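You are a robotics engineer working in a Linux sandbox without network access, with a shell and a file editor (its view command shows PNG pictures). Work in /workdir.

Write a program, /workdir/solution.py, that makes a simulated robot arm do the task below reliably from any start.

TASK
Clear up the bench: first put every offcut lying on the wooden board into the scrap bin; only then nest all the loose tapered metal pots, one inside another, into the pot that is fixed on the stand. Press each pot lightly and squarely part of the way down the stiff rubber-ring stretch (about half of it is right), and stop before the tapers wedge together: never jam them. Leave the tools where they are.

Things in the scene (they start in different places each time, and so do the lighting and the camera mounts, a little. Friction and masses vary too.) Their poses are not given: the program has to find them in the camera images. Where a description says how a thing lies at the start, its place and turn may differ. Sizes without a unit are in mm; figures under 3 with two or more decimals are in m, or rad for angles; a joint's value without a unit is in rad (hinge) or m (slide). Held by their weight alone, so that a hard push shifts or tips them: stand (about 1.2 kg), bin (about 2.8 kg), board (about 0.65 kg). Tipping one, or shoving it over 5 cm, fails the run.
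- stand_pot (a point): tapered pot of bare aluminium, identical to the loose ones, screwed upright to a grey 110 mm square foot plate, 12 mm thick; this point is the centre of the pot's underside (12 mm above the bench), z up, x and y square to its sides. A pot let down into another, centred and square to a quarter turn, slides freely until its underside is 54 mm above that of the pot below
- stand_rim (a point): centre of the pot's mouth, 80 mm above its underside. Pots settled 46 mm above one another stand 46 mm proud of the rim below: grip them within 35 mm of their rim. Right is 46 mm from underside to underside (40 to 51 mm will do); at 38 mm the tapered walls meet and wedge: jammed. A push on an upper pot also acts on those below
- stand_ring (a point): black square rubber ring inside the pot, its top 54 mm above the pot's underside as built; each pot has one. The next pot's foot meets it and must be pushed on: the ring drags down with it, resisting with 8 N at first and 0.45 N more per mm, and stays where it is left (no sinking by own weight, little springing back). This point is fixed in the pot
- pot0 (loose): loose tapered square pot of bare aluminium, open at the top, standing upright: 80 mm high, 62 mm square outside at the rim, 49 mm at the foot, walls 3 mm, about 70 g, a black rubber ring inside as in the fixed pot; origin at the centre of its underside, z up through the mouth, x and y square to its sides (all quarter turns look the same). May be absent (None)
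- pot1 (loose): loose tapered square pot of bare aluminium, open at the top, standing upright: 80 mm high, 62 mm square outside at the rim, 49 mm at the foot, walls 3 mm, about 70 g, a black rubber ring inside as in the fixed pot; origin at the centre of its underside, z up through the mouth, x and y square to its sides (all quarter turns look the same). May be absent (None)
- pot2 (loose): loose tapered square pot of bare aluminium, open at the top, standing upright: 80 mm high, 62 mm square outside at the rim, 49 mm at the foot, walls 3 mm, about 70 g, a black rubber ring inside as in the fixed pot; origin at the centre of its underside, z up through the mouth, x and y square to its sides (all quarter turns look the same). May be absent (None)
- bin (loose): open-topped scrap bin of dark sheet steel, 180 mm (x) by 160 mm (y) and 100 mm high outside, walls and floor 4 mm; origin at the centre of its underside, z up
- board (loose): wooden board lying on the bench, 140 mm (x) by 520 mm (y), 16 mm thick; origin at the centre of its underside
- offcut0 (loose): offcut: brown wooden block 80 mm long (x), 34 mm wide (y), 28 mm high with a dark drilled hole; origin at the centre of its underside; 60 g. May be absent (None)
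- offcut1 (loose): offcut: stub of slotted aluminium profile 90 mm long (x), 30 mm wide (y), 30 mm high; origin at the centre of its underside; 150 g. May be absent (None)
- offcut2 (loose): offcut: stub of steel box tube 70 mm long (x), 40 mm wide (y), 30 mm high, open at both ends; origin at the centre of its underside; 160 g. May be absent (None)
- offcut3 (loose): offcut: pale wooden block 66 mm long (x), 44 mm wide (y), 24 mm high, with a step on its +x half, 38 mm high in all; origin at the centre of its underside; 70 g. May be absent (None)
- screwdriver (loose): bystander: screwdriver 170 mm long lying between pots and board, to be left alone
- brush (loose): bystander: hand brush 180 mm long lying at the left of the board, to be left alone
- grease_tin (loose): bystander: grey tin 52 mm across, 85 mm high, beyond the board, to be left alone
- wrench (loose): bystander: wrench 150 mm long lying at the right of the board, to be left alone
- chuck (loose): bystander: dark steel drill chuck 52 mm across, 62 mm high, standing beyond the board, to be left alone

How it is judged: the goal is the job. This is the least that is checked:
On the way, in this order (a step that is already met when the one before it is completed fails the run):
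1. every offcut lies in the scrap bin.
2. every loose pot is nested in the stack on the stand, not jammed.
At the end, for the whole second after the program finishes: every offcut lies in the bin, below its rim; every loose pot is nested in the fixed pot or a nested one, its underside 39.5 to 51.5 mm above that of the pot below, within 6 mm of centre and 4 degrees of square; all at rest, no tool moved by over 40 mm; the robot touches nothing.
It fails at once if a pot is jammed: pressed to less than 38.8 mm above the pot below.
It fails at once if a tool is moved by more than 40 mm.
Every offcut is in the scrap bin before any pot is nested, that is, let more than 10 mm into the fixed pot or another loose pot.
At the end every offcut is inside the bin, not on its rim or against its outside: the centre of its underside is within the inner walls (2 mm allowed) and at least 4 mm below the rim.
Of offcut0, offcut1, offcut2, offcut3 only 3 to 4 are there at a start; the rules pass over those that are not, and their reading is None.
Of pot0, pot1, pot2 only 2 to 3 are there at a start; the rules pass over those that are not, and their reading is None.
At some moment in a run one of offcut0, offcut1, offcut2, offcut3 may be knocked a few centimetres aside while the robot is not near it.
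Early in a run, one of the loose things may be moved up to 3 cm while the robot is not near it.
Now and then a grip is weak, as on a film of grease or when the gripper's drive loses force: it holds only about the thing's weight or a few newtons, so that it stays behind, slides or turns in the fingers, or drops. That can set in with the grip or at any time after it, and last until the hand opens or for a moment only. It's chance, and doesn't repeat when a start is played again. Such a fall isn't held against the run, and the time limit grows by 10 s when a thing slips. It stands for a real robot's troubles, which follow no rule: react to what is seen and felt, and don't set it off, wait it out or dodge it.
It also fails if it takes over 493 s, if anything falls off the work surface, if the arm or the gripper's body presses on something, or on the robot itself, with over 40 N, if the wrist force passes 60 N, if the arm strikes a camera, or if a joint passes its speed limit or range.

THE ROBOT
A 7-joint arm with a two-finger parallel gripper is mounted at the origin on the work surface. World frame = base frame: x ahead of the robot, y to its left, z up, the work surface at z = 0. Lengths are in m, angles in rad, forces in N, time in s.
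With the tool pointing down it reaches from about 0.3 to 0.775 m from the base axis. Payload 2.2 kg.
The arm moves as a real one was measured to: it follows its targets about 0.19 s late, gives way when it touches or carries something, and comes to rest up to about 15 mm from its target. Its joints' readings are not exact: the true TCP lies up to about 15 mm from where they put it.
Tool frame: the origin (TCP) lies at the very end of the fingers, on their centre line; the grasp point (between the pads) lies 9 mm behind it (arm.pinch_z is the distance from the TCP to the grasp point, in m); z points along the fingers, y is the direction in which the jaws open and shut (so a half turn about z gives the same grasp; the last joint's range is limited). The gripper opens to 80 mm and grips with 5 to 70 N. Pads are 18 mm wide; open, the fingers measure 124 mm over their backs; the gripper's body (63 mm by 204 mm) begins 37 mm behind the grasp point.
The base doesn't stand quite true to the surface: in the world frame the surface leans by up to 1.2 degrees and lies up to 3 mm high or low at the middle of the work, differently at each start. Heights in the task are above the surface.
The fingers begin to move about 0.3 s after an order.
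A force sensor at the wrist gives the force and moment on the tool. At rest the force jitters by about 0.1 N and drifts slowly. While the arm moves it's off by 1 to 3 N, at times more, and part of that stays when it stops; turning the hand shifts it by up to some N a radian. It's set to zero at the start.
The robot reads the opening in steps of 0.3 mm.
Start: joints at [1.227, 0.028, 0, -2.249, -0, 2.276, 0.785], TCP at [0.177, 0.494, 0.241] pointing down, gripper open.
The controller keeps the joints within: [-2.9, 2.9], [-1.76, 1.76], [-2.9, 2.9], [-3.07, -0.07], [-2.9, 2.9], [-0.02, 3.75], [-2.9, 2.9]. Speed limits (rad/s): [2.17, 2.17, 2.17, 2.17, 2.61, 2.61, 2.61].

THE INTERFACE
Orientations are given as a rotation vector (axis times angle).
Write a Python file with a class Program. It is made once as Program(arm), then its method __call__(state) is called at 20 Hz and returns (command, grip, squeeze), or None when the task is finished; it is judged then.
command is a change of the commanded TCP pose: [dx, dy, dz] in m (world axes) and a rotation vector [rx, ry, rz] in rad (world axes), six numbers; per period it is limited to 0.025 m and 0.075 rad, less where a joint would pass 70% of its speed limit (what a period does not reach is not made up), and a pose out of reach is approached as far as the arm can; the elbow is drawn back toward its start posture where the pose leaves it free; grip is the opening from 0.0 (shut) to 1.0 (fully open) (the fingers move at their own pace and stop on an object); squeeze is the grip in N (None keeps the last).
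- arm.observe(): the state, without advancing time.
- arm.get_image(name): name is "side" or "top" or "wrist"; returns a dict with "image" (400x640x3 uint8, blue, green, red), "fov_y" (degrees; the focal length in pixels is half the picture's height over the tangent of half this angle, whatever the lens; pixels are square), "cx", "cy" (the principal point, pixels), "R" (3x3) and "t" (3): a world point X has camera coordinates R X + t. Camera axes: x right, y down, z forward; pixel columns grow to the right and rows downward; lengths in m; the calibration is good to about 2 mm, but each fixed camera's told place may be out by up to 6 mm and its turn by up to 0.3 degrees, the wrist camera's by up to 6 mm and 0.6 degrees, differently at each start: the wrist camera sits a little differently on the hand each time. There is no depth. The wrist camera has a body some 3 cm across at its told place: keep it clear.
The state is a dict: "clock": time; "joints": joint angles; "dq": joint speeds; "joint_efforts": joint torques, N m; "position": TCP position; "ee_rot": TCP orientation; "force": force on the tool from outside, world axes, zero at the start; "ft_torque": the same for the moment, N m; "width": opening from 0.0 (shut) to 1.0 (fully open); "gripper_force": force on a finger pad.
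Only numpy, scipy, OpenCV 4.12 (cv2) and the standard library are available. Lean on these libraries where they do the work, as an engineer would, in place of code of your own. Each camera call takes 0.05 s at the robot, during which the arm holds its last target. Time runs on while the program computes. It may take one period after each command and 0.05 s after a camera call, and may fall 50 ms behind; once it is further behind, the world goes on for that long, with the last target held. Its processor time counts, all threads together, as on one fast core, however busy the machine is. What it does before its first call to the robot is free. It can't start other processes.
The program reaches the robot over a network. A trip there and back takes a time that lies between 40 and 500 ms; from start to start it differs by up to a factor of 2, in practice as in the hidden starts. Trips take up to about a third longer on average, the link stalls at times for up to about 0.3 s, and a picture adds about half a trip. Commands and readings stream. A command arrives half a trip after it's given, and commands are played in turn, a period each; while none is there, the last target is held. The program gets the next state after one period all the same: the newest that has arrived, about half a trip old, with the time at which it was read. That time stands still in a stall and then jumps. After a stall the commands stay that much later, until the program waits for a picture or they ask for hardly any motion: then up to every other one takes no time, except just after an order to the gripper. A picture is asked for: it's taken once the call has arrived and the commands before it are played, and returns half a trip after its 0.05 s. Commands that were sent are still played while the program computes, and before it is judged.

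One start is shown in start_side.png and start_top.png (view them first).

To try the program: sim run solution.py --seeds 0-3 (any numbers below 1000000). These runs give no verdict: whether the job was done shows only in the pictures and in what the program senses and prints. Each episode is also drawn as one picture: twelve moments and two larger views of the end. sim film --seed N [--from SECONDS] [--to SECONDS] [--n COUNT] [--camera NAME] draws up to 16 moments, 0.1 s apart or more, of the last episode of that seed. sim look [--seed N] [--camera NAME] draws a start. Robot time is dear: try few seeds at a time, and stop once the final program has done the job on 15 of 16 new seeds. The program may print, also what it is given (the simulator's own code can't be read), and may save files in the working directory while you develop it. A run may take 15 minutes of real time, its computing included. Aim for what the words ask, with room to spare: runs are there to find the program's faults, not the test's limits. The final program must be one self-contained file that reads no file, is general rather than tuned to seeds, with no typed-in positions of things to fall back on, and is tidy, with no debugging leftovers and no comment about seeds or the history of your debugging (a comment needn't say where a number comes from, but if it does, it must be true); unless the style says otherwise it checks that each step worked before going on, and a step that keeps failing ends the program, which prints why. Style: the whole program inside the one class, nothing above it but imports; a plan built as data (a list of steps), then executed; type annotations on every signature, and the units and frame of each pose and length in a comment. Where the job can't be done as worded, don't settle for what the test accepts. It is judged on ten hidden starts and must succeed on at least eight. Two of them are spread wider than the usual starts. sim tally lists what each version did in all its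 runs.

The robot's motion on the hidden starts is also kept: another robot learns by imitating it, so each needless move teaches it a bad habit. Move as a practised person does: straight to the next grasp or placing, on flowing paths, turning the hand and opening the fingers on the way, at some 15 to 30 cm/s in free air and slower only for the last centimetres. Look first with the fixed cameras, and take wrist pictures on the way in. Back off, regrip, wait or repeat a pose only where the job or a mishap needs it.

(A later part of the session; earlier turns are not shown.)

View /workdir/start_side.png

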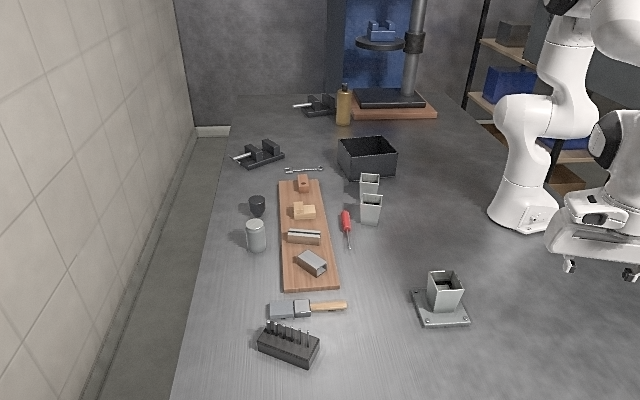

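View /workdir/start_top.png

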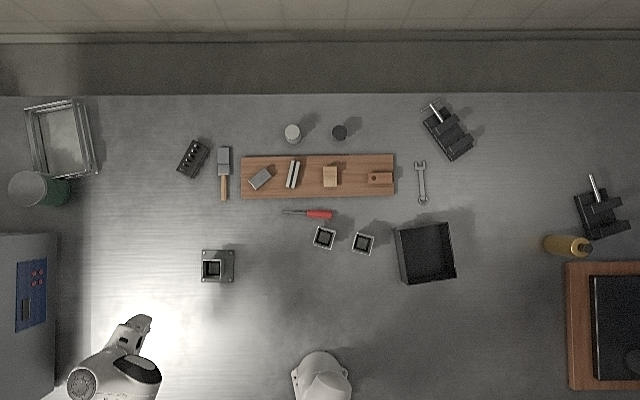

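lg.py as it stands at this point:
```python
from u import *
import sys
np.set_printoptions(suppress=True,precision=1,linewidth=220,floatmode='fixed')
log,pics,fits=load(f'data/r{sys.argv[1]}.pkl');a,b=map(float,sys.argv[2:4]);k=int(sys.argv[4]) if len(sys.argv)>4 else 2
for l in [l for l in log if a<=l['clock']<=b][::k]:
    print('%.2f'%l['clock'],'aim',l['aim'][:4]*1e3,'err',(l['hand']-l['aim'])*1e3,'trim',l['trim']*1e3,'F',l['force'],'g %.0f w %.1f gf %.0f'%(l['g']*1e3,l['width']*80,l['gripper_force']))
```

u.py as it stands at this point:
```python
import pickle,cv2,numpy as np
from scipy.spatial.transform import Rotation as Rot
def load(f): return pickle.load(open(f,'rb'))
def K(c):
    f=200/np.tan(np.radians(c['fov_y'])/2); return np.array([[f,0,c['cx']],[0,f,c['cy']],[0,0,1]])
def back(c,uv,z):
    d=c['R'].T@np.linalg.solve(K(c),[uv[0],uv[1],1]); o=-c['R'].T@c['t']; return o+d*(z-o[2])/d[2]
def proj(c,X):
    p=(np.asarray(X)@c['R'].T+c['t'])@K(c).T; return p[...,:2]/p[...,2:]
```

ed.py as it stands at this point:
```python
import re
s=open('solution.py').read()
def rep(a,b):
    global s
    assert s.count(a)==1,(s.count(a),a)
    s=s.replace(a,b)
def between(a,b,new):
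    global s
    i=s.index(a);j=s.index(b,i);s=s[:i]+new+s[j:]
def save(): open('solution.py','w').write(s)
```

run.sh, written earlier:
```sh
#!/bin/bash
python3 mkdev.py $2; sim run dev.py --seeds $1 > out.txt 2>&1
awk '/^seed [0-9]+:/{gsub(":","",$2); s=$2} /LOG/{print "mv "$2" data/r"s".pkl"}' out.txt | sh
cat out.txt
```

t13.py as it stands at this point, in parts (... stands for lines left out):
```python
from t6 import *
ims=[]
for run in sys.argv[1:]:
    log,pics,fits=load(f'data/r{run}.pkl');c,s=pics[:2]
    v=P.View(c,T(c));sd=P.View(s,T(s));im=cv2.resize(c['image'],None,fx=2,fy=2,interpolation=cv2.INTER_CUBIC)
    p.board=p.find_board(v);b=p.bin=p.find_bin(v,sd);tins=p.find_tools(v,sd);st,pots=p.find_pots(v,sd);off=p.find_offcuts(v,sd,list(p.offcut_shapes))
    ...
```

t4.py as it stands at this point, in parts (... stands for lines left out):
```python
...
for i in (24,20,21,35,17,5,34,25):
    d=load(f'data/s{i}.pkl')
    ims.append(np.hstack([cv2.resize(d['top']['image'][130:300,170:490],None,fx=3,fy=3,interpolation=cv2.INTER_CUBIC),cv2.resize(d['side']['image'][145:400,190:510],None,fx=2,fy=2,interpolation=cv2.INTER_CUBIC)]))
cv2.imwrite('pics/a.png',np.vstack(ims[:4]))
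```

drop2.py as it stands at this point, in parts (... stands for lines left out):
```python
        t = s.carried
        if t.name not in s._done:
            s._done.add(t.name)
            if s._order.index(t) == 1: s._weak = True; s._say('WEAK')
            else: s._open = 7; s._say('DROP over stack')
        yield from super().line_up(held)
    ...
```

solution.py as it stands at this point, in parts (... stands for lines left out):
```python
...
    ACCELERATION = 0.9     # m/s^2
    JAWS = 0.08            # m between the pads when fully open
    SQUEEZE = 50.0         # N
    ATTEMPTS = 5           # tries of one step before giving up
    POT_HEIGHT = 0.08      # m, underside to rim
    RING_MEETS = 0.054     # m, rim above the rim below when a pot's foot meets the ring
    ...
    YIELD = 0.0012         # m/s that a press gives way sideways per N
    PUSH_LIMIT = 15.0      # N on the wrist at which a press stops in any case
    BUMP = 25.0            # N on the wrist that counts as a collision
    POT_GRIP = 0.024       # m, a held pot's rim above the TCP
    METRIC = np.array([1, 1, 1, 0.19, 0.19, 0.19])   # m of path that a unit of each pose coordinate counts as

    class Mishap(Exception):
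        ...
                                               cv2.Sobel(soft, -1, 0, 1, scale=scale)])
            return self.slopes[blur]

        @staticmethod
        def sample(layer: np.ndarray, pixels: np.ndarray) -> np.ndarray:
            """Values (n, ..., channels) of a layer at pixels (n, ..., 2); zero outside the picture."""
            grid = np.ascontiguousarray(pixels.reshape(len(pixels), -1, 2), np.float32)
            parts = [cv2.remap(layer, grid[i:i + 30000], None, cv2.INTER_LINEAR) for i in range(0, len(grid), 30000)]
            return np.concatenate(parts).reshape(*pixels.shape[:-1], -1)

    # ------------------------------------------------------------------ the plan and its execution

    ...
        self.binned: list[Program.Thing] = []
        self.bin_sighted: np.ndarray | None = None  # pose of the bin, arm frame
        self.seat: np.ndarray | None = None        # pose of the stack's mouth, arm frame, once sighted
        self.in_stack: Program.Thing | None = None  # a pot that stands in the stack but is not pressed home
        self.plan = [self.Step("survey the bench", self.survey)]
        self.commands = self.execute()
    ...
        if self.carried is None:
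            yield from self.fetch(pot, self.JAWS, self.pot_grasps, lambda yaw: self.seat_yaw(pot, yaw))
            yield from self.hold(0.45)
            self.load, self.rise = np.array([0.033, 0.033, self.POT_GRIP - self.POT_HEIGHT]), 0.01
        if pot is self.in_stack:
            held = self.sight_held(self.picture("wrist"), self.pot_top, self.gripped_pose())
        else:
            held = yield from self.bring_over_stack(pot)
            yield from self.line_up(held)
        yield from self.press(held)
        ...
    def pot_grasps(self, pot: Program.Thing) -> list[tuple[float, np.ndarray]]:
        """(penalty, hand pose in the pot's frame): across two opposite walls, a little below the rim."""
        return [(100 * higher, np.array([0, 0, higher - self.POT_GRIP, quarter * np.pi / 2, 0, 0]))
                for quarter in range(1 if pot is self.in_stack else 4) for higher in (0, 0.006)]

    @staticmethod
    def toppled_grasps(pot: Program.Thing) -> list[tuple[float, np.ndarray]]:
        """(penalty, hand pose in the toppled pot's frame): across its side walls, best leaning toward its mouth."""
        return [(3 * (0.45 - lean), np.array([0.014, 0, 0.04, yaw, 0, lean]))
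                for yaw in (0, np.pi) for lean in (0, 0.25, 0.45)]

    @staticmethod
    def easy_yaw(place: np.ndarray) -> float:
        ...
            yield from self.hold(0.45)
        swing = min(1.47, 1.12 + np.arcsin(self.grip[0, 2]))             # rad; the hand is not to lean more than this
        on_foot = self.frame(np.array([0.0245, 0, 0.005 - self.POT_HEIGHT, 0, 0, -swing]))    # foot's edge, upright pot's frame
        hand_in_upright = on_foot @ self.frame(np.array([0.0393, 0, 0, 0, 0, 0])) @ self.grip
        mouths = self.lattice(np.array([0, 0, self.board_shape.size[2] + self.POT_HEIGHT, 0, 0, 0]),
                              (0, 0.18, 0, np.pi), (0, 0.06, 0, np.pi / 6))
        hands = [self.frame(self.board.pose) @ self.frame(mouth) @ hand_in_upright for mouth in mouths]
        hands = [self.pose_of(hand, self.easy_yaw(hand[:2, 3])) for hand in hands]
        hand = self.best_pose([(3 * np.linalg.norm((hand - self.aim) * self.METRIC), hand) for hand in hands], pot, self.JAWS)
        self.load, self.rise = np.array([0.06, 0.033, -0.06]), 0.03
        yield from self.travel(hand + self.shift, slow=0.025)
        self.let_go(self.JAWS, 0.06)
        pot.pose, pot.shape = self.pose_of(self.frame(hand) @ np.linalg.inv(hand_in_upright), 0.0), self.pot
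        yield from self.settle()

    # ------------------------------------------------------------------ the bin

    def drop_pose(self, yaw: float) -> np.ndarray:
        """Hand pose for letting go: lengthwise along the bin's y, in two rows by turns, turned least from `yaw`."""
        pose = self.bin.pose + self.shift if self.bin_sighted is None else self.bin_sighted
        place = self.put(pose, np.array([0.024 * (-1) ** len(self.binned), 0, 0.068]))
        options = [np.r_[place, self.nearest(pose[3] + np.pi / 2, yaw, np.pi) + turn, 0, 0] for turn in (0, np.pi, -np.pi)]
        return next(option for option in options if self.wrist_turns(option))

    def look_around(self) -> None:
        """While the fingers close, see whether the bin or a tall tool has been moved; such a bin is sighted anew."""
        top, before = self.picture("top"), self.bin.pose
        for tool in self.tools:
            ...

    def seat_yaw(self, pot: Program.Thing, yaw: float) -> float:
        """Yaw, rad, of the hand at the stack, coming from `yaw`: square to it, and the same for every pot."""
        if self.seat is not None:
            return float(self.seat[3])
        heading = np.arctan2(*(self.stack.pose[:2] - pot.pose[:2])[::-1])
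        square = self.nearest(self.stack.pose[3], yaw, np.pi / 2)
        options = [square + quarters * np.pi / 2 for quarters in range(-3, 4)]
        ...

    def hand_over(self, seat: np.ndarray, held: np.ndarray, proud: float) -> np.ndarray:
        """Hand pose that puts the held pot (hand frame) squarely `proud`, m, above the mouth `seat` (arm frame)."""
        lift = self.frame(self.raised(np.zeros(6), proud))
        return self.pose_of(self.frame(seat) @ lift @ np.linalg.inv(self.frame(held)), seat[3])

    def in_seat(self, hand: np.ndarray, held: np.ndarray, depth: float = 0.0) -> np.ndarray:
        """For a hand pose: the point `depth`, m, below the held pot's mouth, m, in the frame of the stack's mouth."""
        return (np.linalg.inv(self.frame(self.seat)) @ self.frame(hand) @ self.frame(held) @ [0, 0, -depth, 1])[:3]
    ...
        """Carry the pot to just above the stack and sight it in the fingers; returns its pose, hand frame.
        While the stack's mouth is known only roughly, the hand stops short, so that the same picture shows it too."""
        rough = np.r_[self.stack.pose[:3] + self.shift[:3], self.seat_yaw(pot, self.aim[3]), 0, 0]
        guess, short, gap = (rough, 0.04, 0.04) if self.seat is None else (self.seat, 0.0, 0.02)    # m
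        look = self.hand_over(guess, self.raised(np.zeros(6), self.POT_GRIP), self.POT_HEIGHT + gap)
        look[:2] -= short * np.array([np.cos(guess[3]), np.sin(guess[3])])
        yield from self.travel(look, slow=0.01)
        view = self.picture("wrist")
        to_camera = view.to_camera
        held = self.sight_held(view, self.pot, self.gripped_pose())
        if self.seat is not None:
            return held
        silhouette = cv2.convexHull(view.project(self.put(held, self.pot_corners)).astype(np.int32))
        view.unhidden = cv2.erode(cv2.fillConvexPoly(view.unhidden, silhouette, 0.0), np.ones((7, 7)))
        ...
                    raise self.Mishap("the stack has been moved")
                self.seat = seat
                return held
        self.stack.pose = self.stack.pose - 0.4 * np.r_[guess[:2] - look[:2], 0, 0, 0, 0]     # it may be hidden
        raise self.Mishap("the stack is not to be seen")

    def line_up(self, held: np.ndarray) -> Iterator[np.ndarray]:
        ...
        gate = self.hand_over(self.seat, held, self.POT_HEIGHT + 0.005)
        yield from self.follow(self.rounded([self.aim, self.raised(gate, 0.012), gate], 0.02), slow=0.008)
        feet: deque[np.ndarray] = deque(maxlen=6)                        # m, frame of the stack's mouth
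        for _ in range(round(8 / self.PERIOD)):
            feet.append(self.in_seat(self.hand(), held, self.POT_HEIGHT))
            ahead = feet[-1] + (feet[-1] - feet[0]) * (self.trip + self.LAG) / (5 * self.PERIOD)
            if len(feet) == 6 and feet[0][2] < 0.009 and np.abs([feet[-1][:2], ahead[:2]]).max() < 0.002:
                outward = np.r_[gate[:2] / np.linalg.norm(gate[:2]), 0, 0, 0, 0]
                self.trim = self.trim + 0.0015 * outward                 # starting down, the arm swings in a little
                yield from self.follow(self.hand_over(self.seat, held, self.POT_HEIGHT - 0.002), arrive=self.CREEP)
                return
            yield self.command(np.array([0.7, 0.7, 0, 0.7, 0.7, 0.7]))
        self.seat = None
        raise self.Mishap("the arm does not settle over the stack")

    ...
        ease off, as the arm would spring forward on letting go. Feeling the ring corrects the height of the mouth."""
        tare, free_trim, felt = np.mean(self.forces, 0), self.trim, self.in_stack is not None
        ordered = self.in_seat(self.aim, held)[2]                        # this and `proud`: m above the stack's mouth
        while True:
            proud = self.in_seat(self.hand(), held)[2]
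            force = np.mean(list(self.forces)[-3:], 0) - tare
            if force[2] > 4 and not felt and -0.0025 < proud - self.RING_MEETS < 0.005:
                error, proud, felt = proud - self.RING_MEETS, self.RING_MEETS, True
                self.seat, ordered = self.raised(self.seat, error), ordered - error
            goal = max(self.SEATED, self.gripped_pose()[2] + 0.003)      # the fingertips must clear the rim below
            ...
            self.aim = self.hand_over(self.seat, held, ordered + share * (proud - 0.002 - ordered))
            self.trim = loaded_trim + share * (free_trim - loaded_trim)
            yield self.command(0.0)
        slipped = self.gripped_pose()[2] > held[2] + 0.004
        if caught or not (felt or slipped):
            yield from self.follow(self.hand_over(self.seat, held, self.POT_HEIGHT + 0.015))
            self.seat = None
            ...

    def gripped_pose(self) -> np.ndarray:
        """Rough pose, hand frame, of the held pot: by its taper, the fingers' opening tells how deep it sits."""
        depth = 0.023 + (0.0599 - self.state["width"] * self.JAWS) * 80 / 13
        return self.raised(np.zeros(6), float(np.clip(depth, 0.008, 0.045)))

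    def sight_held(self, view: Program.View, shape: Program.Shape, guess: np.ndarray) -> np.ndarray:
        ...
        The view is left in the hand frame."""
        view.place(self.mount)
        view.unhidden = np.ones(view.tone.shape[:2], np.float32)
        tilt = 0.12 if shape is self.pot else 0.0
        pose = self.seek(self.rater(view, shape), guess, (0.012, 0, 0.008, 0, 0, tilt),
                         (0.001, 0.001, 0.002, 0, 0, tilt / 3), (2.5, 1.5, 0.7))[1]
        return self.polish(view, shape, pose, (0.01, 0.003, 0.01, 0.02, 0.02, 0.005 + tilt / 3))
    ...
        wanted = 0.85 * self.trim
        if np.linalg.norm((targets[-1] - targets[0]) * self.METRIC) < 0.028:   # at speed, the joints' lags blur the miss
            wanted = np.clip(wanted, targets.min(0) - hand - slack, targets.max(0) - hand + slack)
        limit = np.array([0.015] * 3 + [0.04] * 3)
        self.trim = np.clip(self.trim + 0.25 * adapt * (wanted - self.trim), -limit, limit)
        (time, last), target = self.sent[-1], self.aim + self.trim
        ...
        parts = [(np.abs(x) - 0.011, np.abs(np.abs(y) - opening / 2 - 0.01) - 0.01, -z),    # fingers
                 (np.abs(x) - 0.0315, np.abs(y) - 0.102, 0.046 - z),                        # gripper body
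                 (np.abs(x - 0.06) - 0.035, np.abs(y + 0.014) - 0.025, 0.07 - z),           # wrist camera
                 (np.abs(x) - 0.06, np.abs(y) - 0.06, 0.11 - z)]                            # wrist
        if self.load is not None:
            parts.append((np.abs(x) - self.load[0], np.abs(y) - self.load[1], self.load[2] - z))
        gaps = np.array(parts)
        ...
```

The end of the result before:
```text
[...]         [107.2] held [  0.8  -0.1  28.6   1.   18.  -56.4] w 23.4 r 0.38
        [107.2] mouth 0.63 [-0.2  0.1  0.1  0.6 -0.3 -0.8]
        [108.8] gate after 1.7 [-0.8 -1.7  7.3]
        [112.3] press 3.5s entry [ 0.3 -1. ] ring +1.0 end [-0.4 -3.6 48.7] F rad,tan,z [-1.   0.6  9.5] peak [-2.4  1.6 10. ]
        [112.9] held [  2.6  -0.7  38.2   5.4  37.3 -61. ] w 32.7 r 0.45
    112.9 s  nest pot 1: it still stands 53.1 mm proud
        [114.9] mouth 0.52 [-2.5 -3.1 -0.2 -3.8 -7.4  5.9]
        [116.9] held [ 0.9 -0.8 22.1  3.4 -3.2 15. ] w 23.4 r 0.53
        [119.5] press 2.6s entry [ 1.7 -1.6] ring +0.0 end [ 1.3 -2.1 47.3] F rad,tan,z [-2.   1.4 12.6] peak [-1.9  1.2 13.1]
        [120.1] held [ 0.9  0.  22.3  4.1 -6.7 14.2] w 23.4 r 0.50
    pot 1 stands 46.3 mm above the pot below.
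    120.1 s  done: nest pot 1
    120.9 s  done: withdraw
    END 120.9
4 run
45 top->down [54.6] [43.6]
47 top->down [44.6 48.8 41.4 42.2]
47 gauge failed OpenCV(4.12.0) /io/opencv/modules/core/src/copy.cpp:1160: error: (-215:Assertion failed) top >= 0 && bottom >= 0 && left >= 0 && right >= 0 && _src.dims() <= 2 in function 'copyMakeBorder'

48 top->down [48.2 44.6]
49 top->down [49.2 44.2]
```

```bash
cd /workdir && python3 lg.py 49 58 61 12 | cut -c1-170; python3 lg.py 49 94 97 12 | cut -c1-170; cat > show2.py <<'E'
from u import *
import sys
ims=[]
for a in sys.argv[1:]:
    run,t=a.split(':');log,pics,fits=load(f'data/r{run}.pkl')
    i=min((i for i,p in enumerate(pics) if p['name']=='wrist'),key=lambda i:abs(pics[i]['st']['clock']-float(t)));im=pics[i]['image'].copy()
    for k,es in fits:
        if k==i:
            for e in es: cv2.line(im,*[tuple((np.clip(q,-2000,2000)*16).astype(int).tolist()) for q in e],(0,255,0),1,cv2.LINE_AA,4)
    cv2.putText(im,a,(5,20),0,.6,(0,255,255),2);ims.append(im)
ims+=[ims[0]*0]*(-len(ims)%3)
cv2.imwrite('pics/a.png',np.vstack([np.hstack(ims[i:i+3]) for i in range(0,len(ims),3)]))
E
python3 show2.py 45:51.7 45:55.7 45:61.3 47:82.8 48:84.9 48:91 47:100.9 47:119.3 49:112.9
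```

View /workdir/pics/a.png

```text
58.01 aim [ 441.3 -321.1  148.8 1733.1] err [  1.5   0.1  -1.9   3.2 -53.4  -3.0] trim [-4.4 -0.3 14.5 -4.4 40.0 10.6] F [ 0.2 -0.4 -1.0] g 0 w 58.8 gf 50
58.60 aim [ 441.3 -321.1  148.8 1733.1] err [  1.2  -0.3  -2.3   3.1 -53.3  -2.8] trim [-4.7 -0.2 14.5 -4.4 40.0 10.5] F [ 0.2 -0.2 -0.9] g 0 w 58.8 gf 50
59.20 aim [ 441.3 -321.1  148.8 1733.1] err [  1.1  -0.4  -2.6   3.0 -53.1  -2.9] trim [-5.2 -0.2 14.5 -4.4 40.0 10.4] F [ 0.2 -0.0 -0.7] g 0 w 58.8 gf 50
59.81 aim [ 441.3 -321.1  148.8 1733.1] err [  0.8  -0.4  -3.0   3.0 -52.9  -2.8] trim [-5.5 -0.1 14.5 -4.4 40.0 10.2] F [ 0.4 -0.0 -0.7] g 0 w 58.8 gf 50
60.40 aim [ 441.3 -321.1  148.8 1733.1] err [  0.6  -0.4  -3.1   3.0 -52.7  -3.0] trim [-5.7 -0.0 14.5 -4.4 40.0 10.2] F [ 0.3 -0.0 -0.6] g 0 w 58.8 gf 50
94.02 aim [ 445.2 -321.4  196.7 1730.3] err [ -0.6   1.2   0.2   3.6 -80.9  -3.4] trim [-1.5 -0.9  0.9  0.8 40.0  7.6] F [-0.0  0.2 -0.5] g 0 w 59.8 gf 5
94.62 aim [ 445.2 -321.4  196.7 1730.3] err [ -0.5   1.2   0.1   3.4 -80.8  -3.5] trim [-1.1 -1.5  0.9  0.6 40.0  7.9] F [ 0.2 -0.1 -0.7] g 0 w 59.8 gf 5
95.21 aim [ 445.2 -321.4  196.7 1730.3] err [ -0.7   1.0  -0.0   3.2 -80.7  -3.5] trim [-0.8 -1.9  0.9  0.4 40.0  8.2] F [-0.1 -0.1 -0.7] g 0 w 59.8 gf 5
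95.82 aim [ 445.2 -321.4  196.7 1730.3] err [ -0.8   0.9  -0.1   3.1 -80.7  -3.5] trim [-0.6 -2.3  0.9  0.3 40.0  8.5] F [-0.3 -0.1 -0.7] g 0 w 59.8 gf 5
96.42 aim [ 445.2 -321.4  196.7 1730.3] err [ -0.8   0.8  -0.1   3.1 -80.7  -3.4] trim [-0.2 -2.6  0.9  0.2 40.0  8.7] F [ 0.1  0.1 -0.8] g 0 w 59.8 gf 5
```

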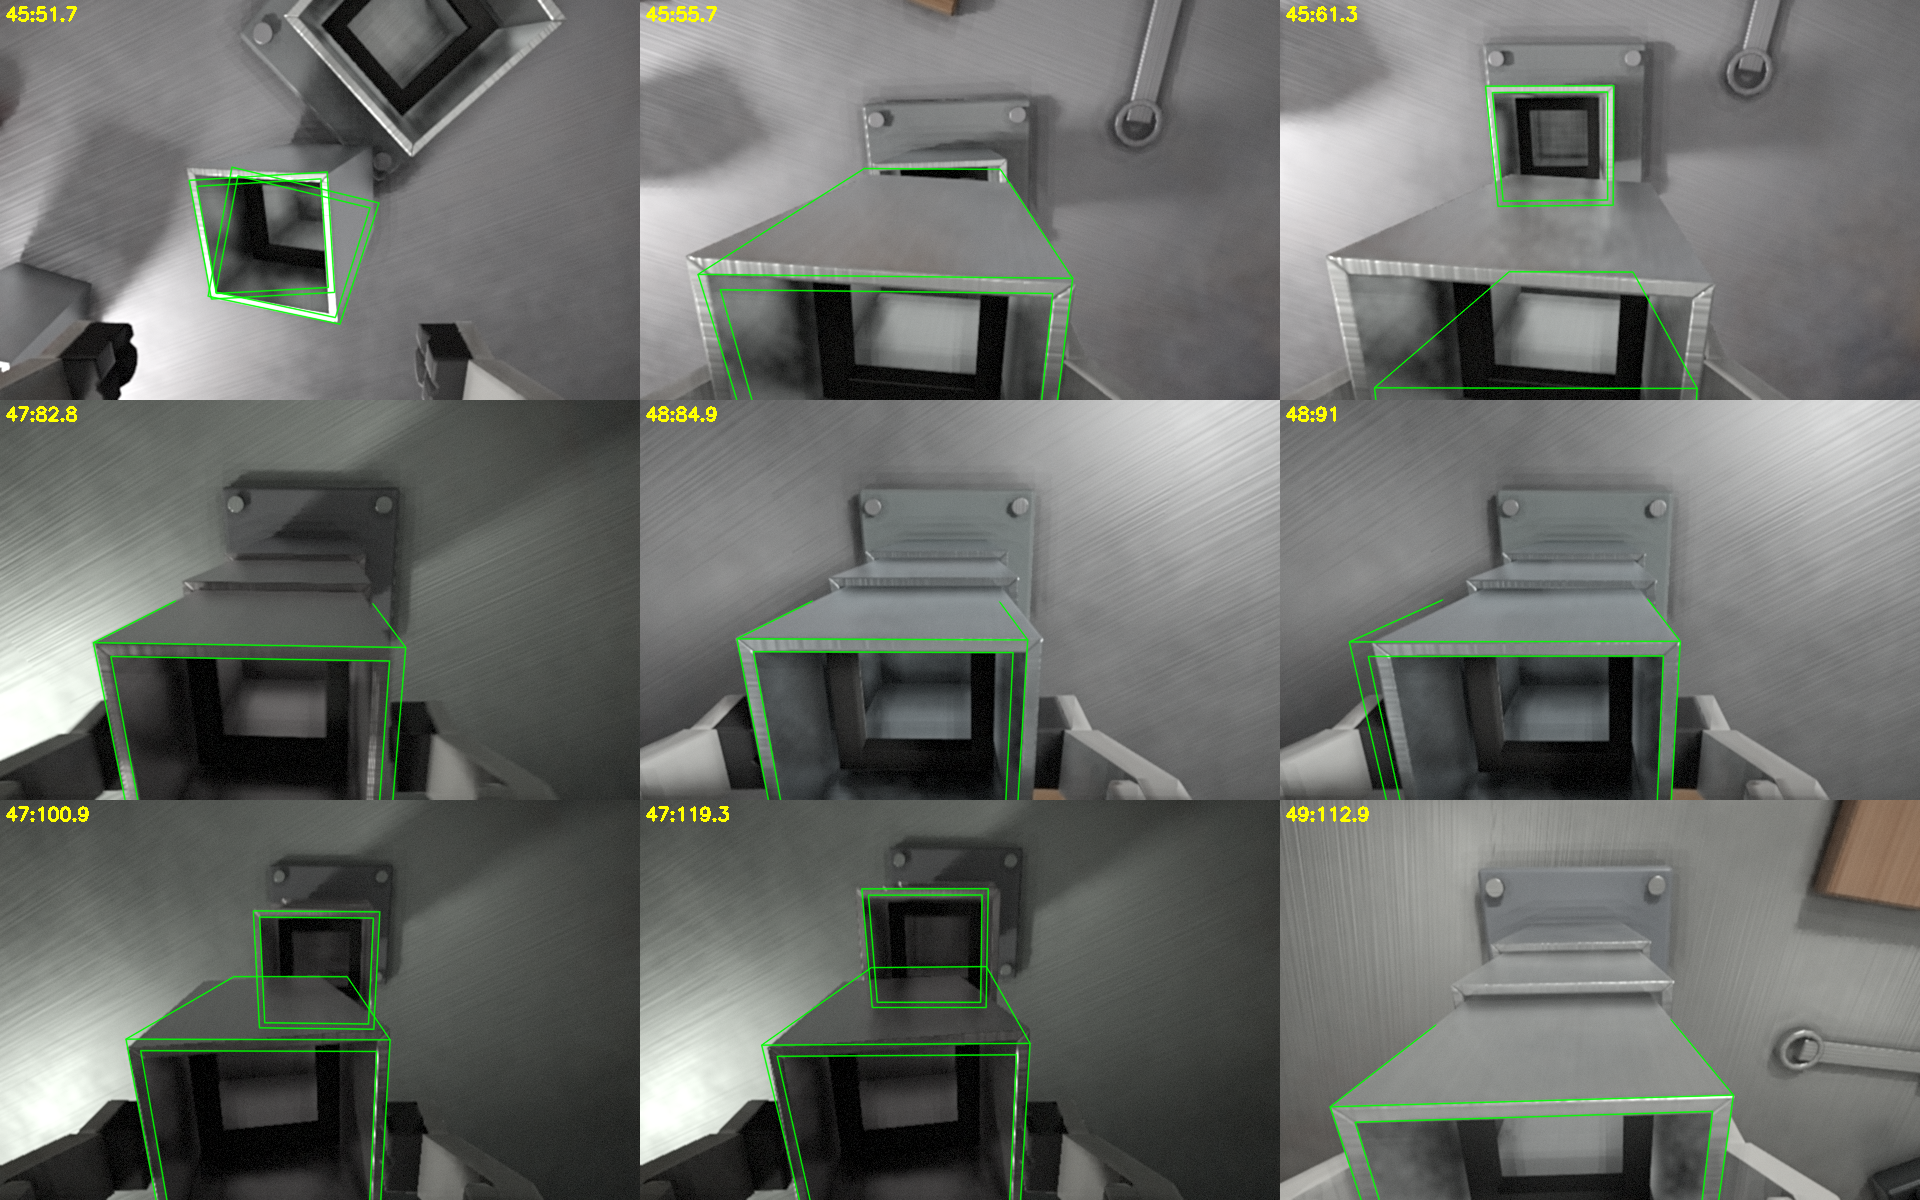

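```bash
cd /workdir && python3 - <<'E'
from ed import *
rep("ATTEMPTS = 5 ","ATTEMPTS = 8 ")
rep("POT_GRIP = 0.024 ","POT_GRIP = 0.023 ")
rep("for higher in (0, 0.006)","for higher in (0, 0.005)")
rep("[1, 1, 1, 0.19, 0.19, 0.19]","[1, 1, 1, 0.19, 0.3, 0.3]")
rep("limit = np.array([0.015] * 3 + [0.04] * 3)","limit = np.array([0.025] * 3 + [0.12] * 3)")
rep('''        self.in_stack: Program.Thing | None = None''','''        self.approaches = 0                        # times the pot has been brought to the stack with its present grip
        self.in_stack: Program.Thing | None = None''')
rep('''self.POT_GRIP - self.POT_HEIGHT]), 0.01
        if pot is self.in_stack:
''','''self.POT_GRIP - self.POT_HEIGHT]), 0.01
            self.approaches = 0
        if pot is self.in_stack:
            yield from self.hold(0.3)                                    # the closing fingers draw the hand over the pot
''')
between('''        hand_in_upright = on_foot @''','''    # ------------------------------------------------------------------ the bin''','''        self.load, self.rise = np.array([0.06, 0.033, -0.06]), 0.03
        yield from self.set_down(pot, on_foot @ self.frame(np.array([0.0393, 0, 0, 0, 0, 0])) @ self.grip)

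    def set_down(self, pot: Program.Thing, grip: np.ndarray) -> Iterator[np.ndarray]:
        """Set the held pot on the cleared board; grip: 4x4 transform, m, of the hand in the standing pot's frame."""
        mouths = self.lattice(self.raised(np.zeros(6), self.board_shape.size[2] + self.POT_HEIGHT),
                              (0, 0.18, 0, np.pi), (0, 0.06, 0, np.pi / 6))
        frames = [self.frame(self.board.pose) @ self.frame(mouth) @ grip for mouth in mouths]
        hands = [self.pose_of(frame, self.easy_yaw(frame[:2, 3])) for frame in frames]
        costs = 3 * np.linalg.norm((np.array(hands) - self.aim) * self.METRIC, axis=1)
        hand = self.best_pose(list(zip(costs, hands)), pot, self.JAWS)
        yield from self.travel(hand + self.shift, slow=0.025)
        self.let_go(self.JAWS, 0.06)
        pot.pose, pot.shape, pot.rating = self.pose_of(self.frame(hand) @ np.linalg.inv(grip), 0.0), self.pot, 0.0
        yield from self.settle()

''')
rep('''        guess, short, gap = (rough, 0.04, 0.04) if self.seat is None else (self.seat, 0.0, 0.02)    # m
''','''        guess, short, gap = self.seat, 0.0, 0.02                         # arm frame, m, m
        if self.seat is None:
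            guess, short, gap = rough, 0.05 if self.approaches else 0.04, 0.04
        self.approaches += 1
''')
rep('''        if self.seat is not None:
            return held
''','''        if self.approaches > 2 or abs(held[0]) > 0.012 or not 0.012 < held[2] < 0.039 or abs(held[5]) > 0.13:
            yield from self.set_down(pot, self.frame(self.raised(-self.gripped_pose(), 0.003)))
            raise self.Mishap("it sat badly in the fingers")
        if self.seat is not None:
            return held
''')
rep('''        self.stack.pose = self.stack.pose - 0.4 * np.r_[guess[:2] - look[:2], 0, 0, 0, 0]     # it may be hidden
''','')
rep('''        for _ in range(round(8 / self.PERIOD)):
''','''        tare = np.mean(self.forces, 0)[2]
        for _ in range(round(8 / self.PERIOD)):
''')
rep('''feet[0][2] < 0.009 and np.abs([feet[-1][:2], ahead[:2]]).max() < 0.002:
                outward = np.r_[gate[:2] / np.linalg.norm(gate[:2]), 0, 0, 0, 0]
                self.trim = self.trim + 0.0015 * outward                 #''','''feet[0][2] < 0.01 and np.abs([feet[-1][:2], ahead[:2]]).max() < 0.002:
                self.trim = self.trim + 0.0015 * self.outward(gate)      #''')
rep('''            yield self.command(np.array([0.7, 0.7, 0, 0.7, 0.7, 0.7]))
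''','''            high = feet[-1][2] > 0.008 and self.forces[-1][2] < tare + 1.5
            yield self.command(0.7 * np.array([1, 1, high, 1, 1, 1]))
''')
rep('''        lift = self.frame(self.raised(np.zeros(6), proud))
        return self.pose_of(self.frame(seat) @ lift @ np.linalg.inv(self.frame(held)), seat[3])
''','''        lift = self.frame(self.raised(np.zeros(6), proud))
        pose = self.pose_of(self.frame(seat) @ lift @ np.linalg.inv(self.frame(held)), seat[3])
        return pose - 0.13 * max(self.RING_MEETS - proud, 0) * self.outward(pose)      # under load the arm bends outward
''')
rep('''    @staticmethod
    def loop(''','''    @staticmethod
    def outward(pose: np.ndarray) -> np.ndarray:
        """The change of a pose that takes it 1 m level and straight away from the robot's base."""
        return np.r_[pose[:2] / np.linalg.norm(pose[:2]), 0, 0, 0, 0]

    @staticmethod
    def loop(''')
rep('''            if force[2] > 4 and not felt and -0.0025 < proud - self.RING_MEETS < 0.005:
''','''            slipped = self.gripped_pose()[2] > grip + 0.0025
            if force[2] > 4 and not (felt or slipped) and -0.006 < proud - self.RING_MEETS < 0.005:
''')
rep('''        slipped = self.gripped_pose()[2] > held[2] + 0.004
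''','')
rep('''        while True:
            proud =''','''        grip = self.gripped_pose()[2]
        while True:
            proud =''')
rep('''        depth = 0.023 + (0.0599 - self.state["width"] * self.JAWS) * 80 / 13
''','''        give = 0.0011 * min(self.state["gripper_force"] / self.SQUEEZE, 1)        # m by which the squeeze narrows it
        depth = 0.023 + (0.061 - give - self.state["width"] * self.JAWS) * 80 / 13
''')
rep('''        tilt = 0.12 if shape is self.pot else 0.0
        pose = self.seek(self.rater(view, shape), guess, (0.012, 0, 0.008, 0, 0, tilt),''','''        aside, tilt = (0.0, 0.12) if shape is self.pot else (0.003, 0.0)   # m, rad: the stack holds it level, not centred
        pose = self.seek(self.rater(view, shape), guess, (0.012, aside, 0.008, 0, 0, tilt),''')
rep('''0.11 - z)]                            # wrist
''','''0.11 - z),                            # wrist
                 (np.abs(x) - 0.12, np.abs(y) - 0.12, 0.22 - z)]                            # forearm
''')
save()
E
sed -i "s/if s._order.index(t) == 1: s._weak/if s._order.index(t) == 0: pass\n            elif s._order.index(t) == 1: s._weak/" drop2.py
./run.sh 45,47,50,51 drop2.py | grep -v -e "done: bin"; export OMP_NUM_THREADS=1; python3 gauge.py 45 47 50 51
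```

```text
seed 45: ran (102.39 s, 3.55 s of it while the program computed)
  peaks (forces smoothed over 0.04 s; joint_speed as a share of its limit): {'wrist_N': 12.28, 'joint_speed': 0.7}
    Found 3 loose pots and the drilled block, profile, tube, stepped block.
      2.0 s  done: survey the bench
        [5.4] sight tube [  4.   -3.3   7.9  -3.5 -15.1 -41.8]
        [14.0] sight drilled block [ -2.5  -2.4  -1.3  -5.4 -16.2   2.8]
        [22.7] sight stepped block [ -3.    0.4   1.  -29.6 -21.1  -1.5]
        [32.3] sight profile [ -0.9  -2.5  -2.7  14.6 -59.9  -9.1]
     38.4 s  done: check that the board is clear
        [42.2] mouth 0.62 [ -0.4   5.5   2.6 -61.6  -9.3  -4.9]
        [44.4] DROP pot 1 [ 0.418 -0.224  0.164]
        [45.8] held [  10.4   -0.4   49.8   -2.     2.6 -141.1] w 45.0 r 0.24
     45.8 s  nest pot 1: it slipped out of the fingers
        [46.7] search pot 1 [ 0.448 -0.275  0.08   0.33 ]
        [48.1] mouth 0.28 [  6.9  -3.9 -13.6 -10.1  -0.1   0.2]
        [48.1]   -> False [ 0.379 -0.149 -0.006  3.025] (0.08, 0.062, 0.062) False
        [59.3] mouth 0.14 [ -9.5 -17.4 -10.9  18.4   1.2   0.2]
        [59.3] mouth 0.50 [ -60.5  -38.8    0.9 -325.5  -23.9   -2.8]
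        [64.6] held [ 1.8 -0.1 28.7  3.6 11.3 15.6] w 28.0 r 0.57
        [64.6] mouth 0.71 [-3.  -2.8 -0.2 -5.6 -1.5 -1.3]
        [67.0] gate after 2.4 [-1.2 -1.3 -1.3]
        [70.9] press 3.9s entry [-1.2 -1.3] ring +1.2 end [ 2.5 -2.3 48.4] F rad,tan,z [-1.1  0.8 11.8] peak [-0.5  0.4 12.3]
        [71.5] held [ 1.8  0.  28.9  2.8  7.6 18.5] w 28.1 r 0.56
    pot 1 stands 46.4 mm above the pot below.
     71.5 s  done: nest pot 1
        [74.0] mouth 0.59 [  3.2   2.5  -0.4  13.3 -16.4   2.9]
        [78.0] held [ 0.9  0.2 26.8  2.1 -4.1 15.6] w 26.5 r 0.59
        [78.0] WEAK
        [79.2] gate after 1.2 [ 0.7 -1.2  4.3]
        [82.9] press 3.7s entry [ 1.3 -0.4] ring -1.8 end [-1.7 -2.7 45.6] F rad,tan,z [-0.2 -0.1  9.4] peak [-1.7  0.  10. ]
        [83.6] held [ 1.9 -0.2 37.2  3.1 14.3 31.3] w 37.2 r 0.50
     83.6 s  nest pot 3: it still stands 53.8 mm proud
        [85.9] mouth 0.60 [ -1.3  -3.3  -0.5  -6.8 -16.6  -0.5]
        [88.4] held [  0.9   0.2  22.   -6.  -16.9  35.9] w 21.8 r 0.59
        [91.2] press 2.8s entry [-2.5  0.4] ring +0.0 end [-1.5  0.3 47.2] F rad,tan,z [ 1.4  0.3 12.1] peak [ 0.8  0.2 12.7]
        [91.8] held [ 1.3  0.1 30.1  5.9 -4.  39.9] w 29.6 r 0.56
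    pot 3 stands 43.5 mm above the pot below.
     91.8 s  done: nest pot 3
        [94.8] mouth 0.61 [  1.7   1.6   0.5 -68.5 -10.7  -0.8]
        [99.3] held [ 2.4  0.1 20.8  2.9 -6.2 10.6] w 21.8 r 0.59
        [99.3] DROP over stack
        [100.6] gate after 1.3 [-0.   0.   6.7]
    Traceback (most recent call last):
      File "/workdir/dev.py", line 1261, in press
        for c in super().press(held):
                 ~~~~~~~~~~~~~^^^^^^
      File "/workdir/dev.py", line 566, in press
        yield self.command(0.7 * np.array([free, free, 0, 1, 1, 1]))
              ~~~~~~~~~~~~^^^^^^^^^^^^^^^^^^^^^^^^^^^^^^^^^^^^^^^^^^
      File "/workdir/dev.py", line 669, in command
        self.watch_grip()
        ~~~~~~~~~~~~~~~^^
      File "/workdir/dev.py", line 351, in watch_grip
        raise self.Mishap("it slipped out of the fingers")
    program.Program.Mishap: it slipped out of the fingers
    
    During handling of the above exception, another exception occurred:
    
    Traceback (most recent call last):
      File "/workdir/dev.py", line 1236, in _all
        yield from s._inner
      File "/workdir/dev.py", line 166, in execute
        yield from step.action(*step.things)
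      File "/workdir/dev.py", line 253, in nest_pot
        yield from self.press(held)
      File "/workdir/dev.py", line 1266, in press
        s._say('press %.1fs entry' % (len(r) * .05), r[k, :2].round(1), 'ring %+.1f' % (np.nan if s.seat is None else (s.seat[2] - seat[2]) * 1e3), 'end', r[-7, :3].round(1), 'F rad,tan,z', r[-7, 3:].round(1), 'peak', r[np.argmax(r[:, 5]), 3:].round(1))
                                                                                                                                                           ~^^^^^^^^
    IndexError: index -7 is out of bounds for axis 0 with size 2
    
seed 47: ran (138.88 s, 4.06 s of it while the program computed)
  peaks (forces smoothed over 0.04 s; joint_speed as a share of its limit): {'wrist_N': 13.42, 'joint_speed': 0.48}
    Found 3 loose pots and the profile, drilled block, tube, stepped block.
      2.7 s  done: survey the bench
        [6.3] sight tube [  8.1 -14.1   2.1 -13.4  -4.9 -11.3]
        [15.4] sight profile [ -3.4  -3.5  -3.7  -3.8 -32.5  -6.5]
        [23.7] sight stepped block [  0.3   0.2  11.7   6.5  -4.9 -55.7]
        [33.1] sight drilled block [-4.7 -0.8 -2.9 -4.9  1.3 12.5]
     39.5 s  done: check that the board is clear
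        [43.2] mouth 0.50 [  0.1   4.3  -1.6  48.3 -19.6   2. ]
        [45.4] DROP pot 3 [ 0.376 -0.249  0.141]
        [47.3] held [  -1.3    0.8   52.9  -11.8    8.1 -151.2] w 45.0 r 0.32
     47.3 s  nest pot 3: it slipped out of the fingers
        [48.3] search pot 3 [ 0.362 -0.266  0.08   0.639]
        [50.1] mouth 0.25 [  7.7  -1.7 -15.7 -20.8  -0.   -1.6]
        [50.1]   -> False [ 0.354 -0.274  0.074  0.2  ] (0.062, 0.062, 0.0) False
        [53.4] mouth 0.50 [  8.7   8.    6.2   2.5 -19.4   8.2]
        [57.2] held [ -0.1   0.2  24.2   7.9  -6.7 -21.9] w 24.9 r 0.52
        [57.2] mouth 0.73 [-3.4 -0.   4.4 -6.9 -7.3  4.9]
        [59.9] gate after 2.7 [-0.6 -1.   5.8]
        [63.7] press 3.9s entry [-0.1 -0.2] ring +0.4 end [-1.7  0.5 47.7] F rad,tan,z [-1.9  0.5 12.5] peak [-1.7  0.4 13.4]
        [64.6] held [ -0.1   0.2  24.4   5.7  -6.2 -27.2] w 25.0 r 0.51
    pot 3 stands 46.1 mm above the pot below.
     64.6 s  done: nest pot 3
        [68.0] mouth 0.64 [  1.8   5.   -1.1  13.1 -12.6  15.6]
        [72.6] held [ -2.    0.1  23.2  -2.9   5.7 -20.4] w 23.4 r 0.49
        [72.6] WEAK
        [74.1] gate after 1.5 [-0.4 -1.   5.1]
        [76.0] press 1.9s entry [-1.3 -2.5] ring +nan end [ 3.4 -1.4 73.7] F rad,tan,z [-0.1 -2.1  4.6] peak [-0.2 -3.4  5.4]
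     76.0 s  nest pot 1: its foot caught on the way in
        [78.4] held [ -0.7   0.3  24.2   1.  -14.  131.8] w 26.4 r 0.46
     81.4 s  nest pot 1: it sat badly in the fingers
        [83.9] mouth 0.70 [ -3.1  10.3   3.2  78.6 -25.5   8.5]
        [88.3] held [ -3.6   0.   22.9   5.6  18.9 -28.8] w 23.4 r 0.47
        [88.3] mouth 0.63 [-4.3 -8.2  0.4 -4.4 -2.1  3.6]
        [91.7] gate after 3.4 [-1.1 -1.8  7. ]
        [95.5] press 3.9s entry [0.3 0.1] ring -0.1 end [-1.7  0.8 47.2] F rad,tan,z [-2.1  0.7 12.4] peak [-2.   0.7 12.4]
        [96.4] held [ -3.7   0.   22.9   5.8  21.5 -32. ] w 23.5 r 0.47
    pot 1 stands 45.9 mm above the pot below.
     96.4 s  done: nest pot 1
        [100.2] mouth 0.54 [  1.7   0.5  -2.2 -42.5  12.9 -19.3]
        [105.4] held [ -1.5   0.3  29.7   4.1 -12.2 -26.1] w 29.6 r 0.44
        [105.4] DROP over stack
    113.9 s  nest pot 2: the arm does not settle over the stack
        [116.3] held [ -5.1   1.   10.    7.5  -1.5 -82.4] w 18.8 r 0.32
    119.4 s  nest pot 2: it sat badly in the fingers
        [122.0] mouth 0.70 [-15.7   6.5   5.7 -22.3 -31.2  11.3]
        [126.3] held [ -4.    0.   22.9  -1.8  22.3 -23.2] w 23.4 r 0.47
        [126.3] mouth 0.60 [-0.8 -1.1  1.1  9.7 -3.5  2. ]
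        [130.2] gate after 3.9 [-0.5 -1.5  6.6]
        [133.8] press 3.7s entry [0.9 1.1] ring +1.1 end [-0.5  1.2 48.4] F rad,tan,z [-1.8  0.4 11.8] peak [-1.3  0.4 12. ]
        [134.7] held [ -4.    0.1  23.   -2.3  21.8 -24.4] w 23.5 r 0.55
    pot 2 stands 45.6 mm above the pot below.
    134.7 s  done: nest pot 2
    135.6 s  done: withdraw
    END 135.6
seed 50: ran (145.32 s, 10.72 s of it while the program computed)
  peaks (forces smoothed over 0.04 s; joint_speed as a share of its limit): {'wrist_N': 46.1, 'joint_speed': 0.6}
    Found 3 loose pots and the profile, drilled block, tube, stepped block.
      2.0 s  done: survey the bench
        [5.1] sight stepped block [ 14.9  -1.2   7.1 -15.9   1.1  -6.6]
        [13.7] sight tube [ -0.8  -2.7  -0.9 -14.6   7.2 -32.1]
        [15.4] moved bin 0.82 0.76 [-17.   0.   0.   0.   0.   0.]
        [23.1] sight drilled block [-3.3 -2.2 -3.   6.6  5.3 -7.6]
        [32.2] sight profile [ -3.5  -3.8  -5.7 -11.3 -14.3   2.9]
     38.2 s  done: check that the board is clear
        [41.5] mouth 0.52 [  0.6   7.4   4.9   5.5 -13.    4.1]
        [43.5] DROP pot 1 [ 0.474 -0.192  0.156]
        [44.9] held [  12.8   -0.    52.1    2.2   -0.4 -108.6] w 45.0 r 0.21
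     44.9 s  nest pot 1: it slipped out of the fingers
        [45.8] search pot 1 [ 0.446 -0.232  0.08   0.332]
        [47.3] mouth 0.25 [ -5.3   5.8 -20.3 -22.4   0.6  -1.8]
        [47.3]   -> False [ 0.512 -0.232 -0.007  0.625] (0.08, 0.062, 0.062) False
        [58.7] mouth 0.61 [ -1.4  -4.8  -0.9 122.1  -8.4   0.9]
        [62.6] held [ 5.3 -0.6 30.8 -5.  24.6 46.3] w 31.1 r 0.49
        [62.6] mouth 0.73 [ -5.1  -4.2  -0.3 -16.7 -10.3   8.5]
        [64.6] gate after 1.9 [0.4 1.4 4.7]
        [68.4] press 3.9s entry [ 0.3 -0.4] ring +1.0 end [ 0.3 -3.7 48.2] F rad,tan,z [-0.8  1.8 13.4] peak [-0.5  1.5 14.3]
        [69.1] held [ 4.9 -0.6 31.1 -8.9 31.4 42.7] w 31.2 r 0.49
    pot 1 stands 46.0 mm above the pot below.
     69.1 s  done: nest pot 1
        [71.3] mouth 0.58 [  1.2  -0.1  -0.5 -18.6  31.9  21.1]
        [75.2] held [ 3.5 -0.3 22.9 -9.7  9.  -3. ] w 23.4 r 0.48
        [75.2] WEAK
        [77.1] gate after 1.9 [1.2 1.3 6.1]
        [80.8] press 3.7s entry [-1.1  1. ] ring -0.8 end [-3.9 -2.2 46.9] F rad,tan,z [0.3 0.4 9.3] peak [-1.2  0.2 10.2]
        [81.5] held [  3.3  -0.7  34.6 -13.2  39.  -14.7] w 34.2 r 0.46
     81.5 s  nest pot 3: it still stands 53.0 mm proud
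        [83.8] mouth 0.50 [-1.9 -3.7 -0.3  1.8 -7.4 28.2]
        [86.2] held [ 0.  -0.3 22.7 -4.3  4.   7.4] w 23.4 r 0.46
        [88.9] press 2.7s entry [-1.9  1.5] ring +0.0 end [-1.8  0.6 47.2] F rad,tan,z [-0.6 -0.2 12.5] peak [-0.3 -0.3 12.9]
        [89.5] held [-0.1 -0.3 22.8 -5.5  3.7  4.2] w 23.5 r 0.49
    pot 3 stands 45.9 mm above the pot below.
     89.5 s  done: nest pot 3
        [92.5] mouth 0.55 [  6.4   4.4   2.3 -19.3  11.6   4.6]
        [97.2] held [  4.1  -0.3  22.5 -11.2   1.1   1.4] w 23.4 r 0.41
        [97.2] DROP over stack
     98.5 s  nest pot 2: it slipped out of the fingers
        [99.2] search pot 2 [ 0.384 -0.265  0.08   0.571]
        [100.7] mouth 0.11 [  -5.7   -6.9   -7.9 -206.6    1.6   -1.9]
        [103.0] mouth 0.06 [  -8.9   12.4  -16.3 -311.1   -0.7    0.7]
        [105.9] mouth 0.12 [-11.7 -10.6  -7.7  71.6   0.   -0.7]
        [105.9]   -> False [ 0.344 -0.301  0.007  5.2  ] (0.08, 0.062, 0.062) False
    111.9 s  nest pot 2: the hand ran into something
    115.9 s  nest pot 2: the hand ran into something
    120.4 s  nest pot 2: the hand ran into something
    126.8 s  nest pot 2: it slipped out of the fingers
    128.9 s  nest pot 2: it is not where it was
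        [130.0] search pot 2 [ 0.426 -0.268 -0.016  5.589]
        [131.9] mouth 0.05 [  5.6   6.  -12.8 -84.   -0.4   0.2]
        [131.9]   -> False [ 0.594 -0.253  0.023  0.85 ] (0.08, 0.062, 0.062) False
    135.9 s  nest pot 2: it is not where it was
        [136.8] search pot 2 [ 0.594 -0.253  0.023  0.85 ]
        [138.6] mouth 0.00 [ -10.5   -6.    -3.  -200.     0.     0. ]
        [138.6]   -> False [ 0.549 -0.361  0.002  5.85 ] (0.08, 0.062, 0.062) False
    142.5 s  nest pot 2: the hand ran into something
    Giving up: 'nest pot 2' failed 8 times, last because the hand ran into something.
    END 142.5
seed 51: ran (104.0 s, 3.85 s of it while the program computed)
  peaks (forces smoothed over 0.04 s; joint_speed as a share of its limit): {'wrist_N': 13.39, 'joint_speed': 0.46}
    Found 3 loose pots and the profile, stepped block, tube.
      2.5 s  done: survey the bench
        [5.8] sight tube [  9.2 -12.6   3.5   4.5 -24.7  -8.2]
        [16.9] sight stepped block [  0.1  -5.    0.1  40.1 -27.8   8.1]
        [25.8] sight profile [ -4.4  -1.5   0.3  13.3 -57.7 -41.1]
     31.5 s  done: check that the board is clear
        [35.1] mouth 0.65 [ -0.2   7.4  -5.6 -63.1   0.3  -4.7]
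        [37.3] DROP pot 3 [0.435 0.209 0.141]
        [38.9] held [-12.1   0.   53.5   0.9  -3.5 110.3] w 45.0 r 0.25
     38.9 s  nest pot 3: it slipped out of the fingers
        [39.8] search pot 3 [0.427 0.271 0.08  0.33 ]
        [41.4] mouth 0.30 [  9.8   1.2 -20.1 -11.6 -30.5  -3.5]
        [41.4]   -> False [0.45  0.249 0.082 1.075] (0.062, 0.062, 0.0) False
        [44.5] mouth 0.60 [ -4.5   4.3  -0.9  -2.5  -0.8 -28.4]
        [48.1] held [  7.1  -0.1  21.1  -0.9 -21.1  -9.6] w 21.8 r 0.56
        [48.1] mouth 0.57 [ 5.8  3.1 -0.5  1.8 -1.4 -0. ]
        [50.6] gate after 2.5 [-1.3  0.7  5.2]
        [54.6] press 4.0s entry [-2.4  0.7] ring +1.2 end [ 0.8  0.7 48.5] F rad,tan,z [-2.5  0.8 12.3] peak [-2.1  1.  13.4]
        [55.5] held [  7.2  -0.1  20.9  -2.  -21.2  -0.6] w 21.9 r 0.58
    pot 3 stands 45.7 mm above the pot below.
     55.5 s  done: nest pot 3
        [58.4] mouth 0.60 [  1.6  -2.2   5.1   7.9 -10.6 -25. ]
        [62.8] held [  2.1  -0.1  21.4   2.4 -22.   15.3] w 21.8 r 0.63
        [62.8] WEAK
        [66.1] gate after 3.3 [-1.3  0.5  5.5]
        [69.9] press 3.8s entry [ 0.4 -0.8] ring -0.0 end [ 2.1 -0.1 47.6] F rad,tan,z [-0.3  0.5  9.9] peak [-1.9  0.6 10.1]
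        [70.7] held [  2.    0.3  30.4   1.9 -47.1  23.4] w 29.5 r 0.62
     70.7 s  nest pot 1: it still stands 52.1 mm proud
        [73.2] mouth 0.52 [  1.7  -2.2  -0.8  -6.4   1.6 -30.6]
        [75.8] held [  3.2  -0.   22.9  -0.8 -37.1  -4.7] w 23.4 r 0.62
        [78.5] press 2.6s entry [ 0.4 -2.3] ring +0.0 end [ 0.4 -2.  47.4] F rad,tan,z [-0.4 -0.3 10.9] peak [-0.4 -0.5 11.7]
        [79.3] held [  3.3  -0.   22.8  -2.2 -34.8  -2.9] w 23.4 r 0.61
    pot 1 stands 45.3 mm above the pot below.
     79.3 s  done: nest pot 1
        [83.1] mouth 0.57 [ -7.1  -0.4   2.4 -32.   -6.6  -4.2]
        [88.3] held [ 0.7 -0.1 22.5 -2.5  1.9 32.1] w 23.4 r 0.61
        [88.3] DROP over stack
     89.8 s  nest pot 2: it slipped out of the fingers
        [90.7] search pot 2 [0.441 0.37  0.08  0.23 ]
        [92.3] mouth 0.58 [  9.2  -2.5 -17.5 -19.5  -1.9 -31.7]
        [92.3]   -> False [0.442 0.365 0.228 1.226] (0.062, 0.062, 0.0) True
        [93.9] mouth 0.54 [ -1.9   1.3  -0.1   3.   -2.1 -29.3]
        [96.6] held [ 6.1 -0.1 21.8  6.4 -9.8 -5.9] w 21.9 r 0.55
        [99.1] press 2.6s entry [ 0.8 -0.2] ring +0.0 end [ 0.6  0.  47.3] F rad,tan,z [-0.5  0.3 10. ] peak [-0.7  0.3 10.5]
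        [99.9] held [ 6.  -0.1 21.7  6.2 -6.  -6.8] w 21.9 r 0.51
    pot 2 stands 45.4 mm above the pot below.
     99.9 s  done: nest pot 2
    100.8 s  done: withdraw
    END 100.8
4 run
45 top->down [45.8 53. ] [43.6 39.2]
47 top->down [49.6 44.2 42. ]
50 top->down [41.2 49.  38.2]
51 top->down [47.4 43.4 42.8]
```

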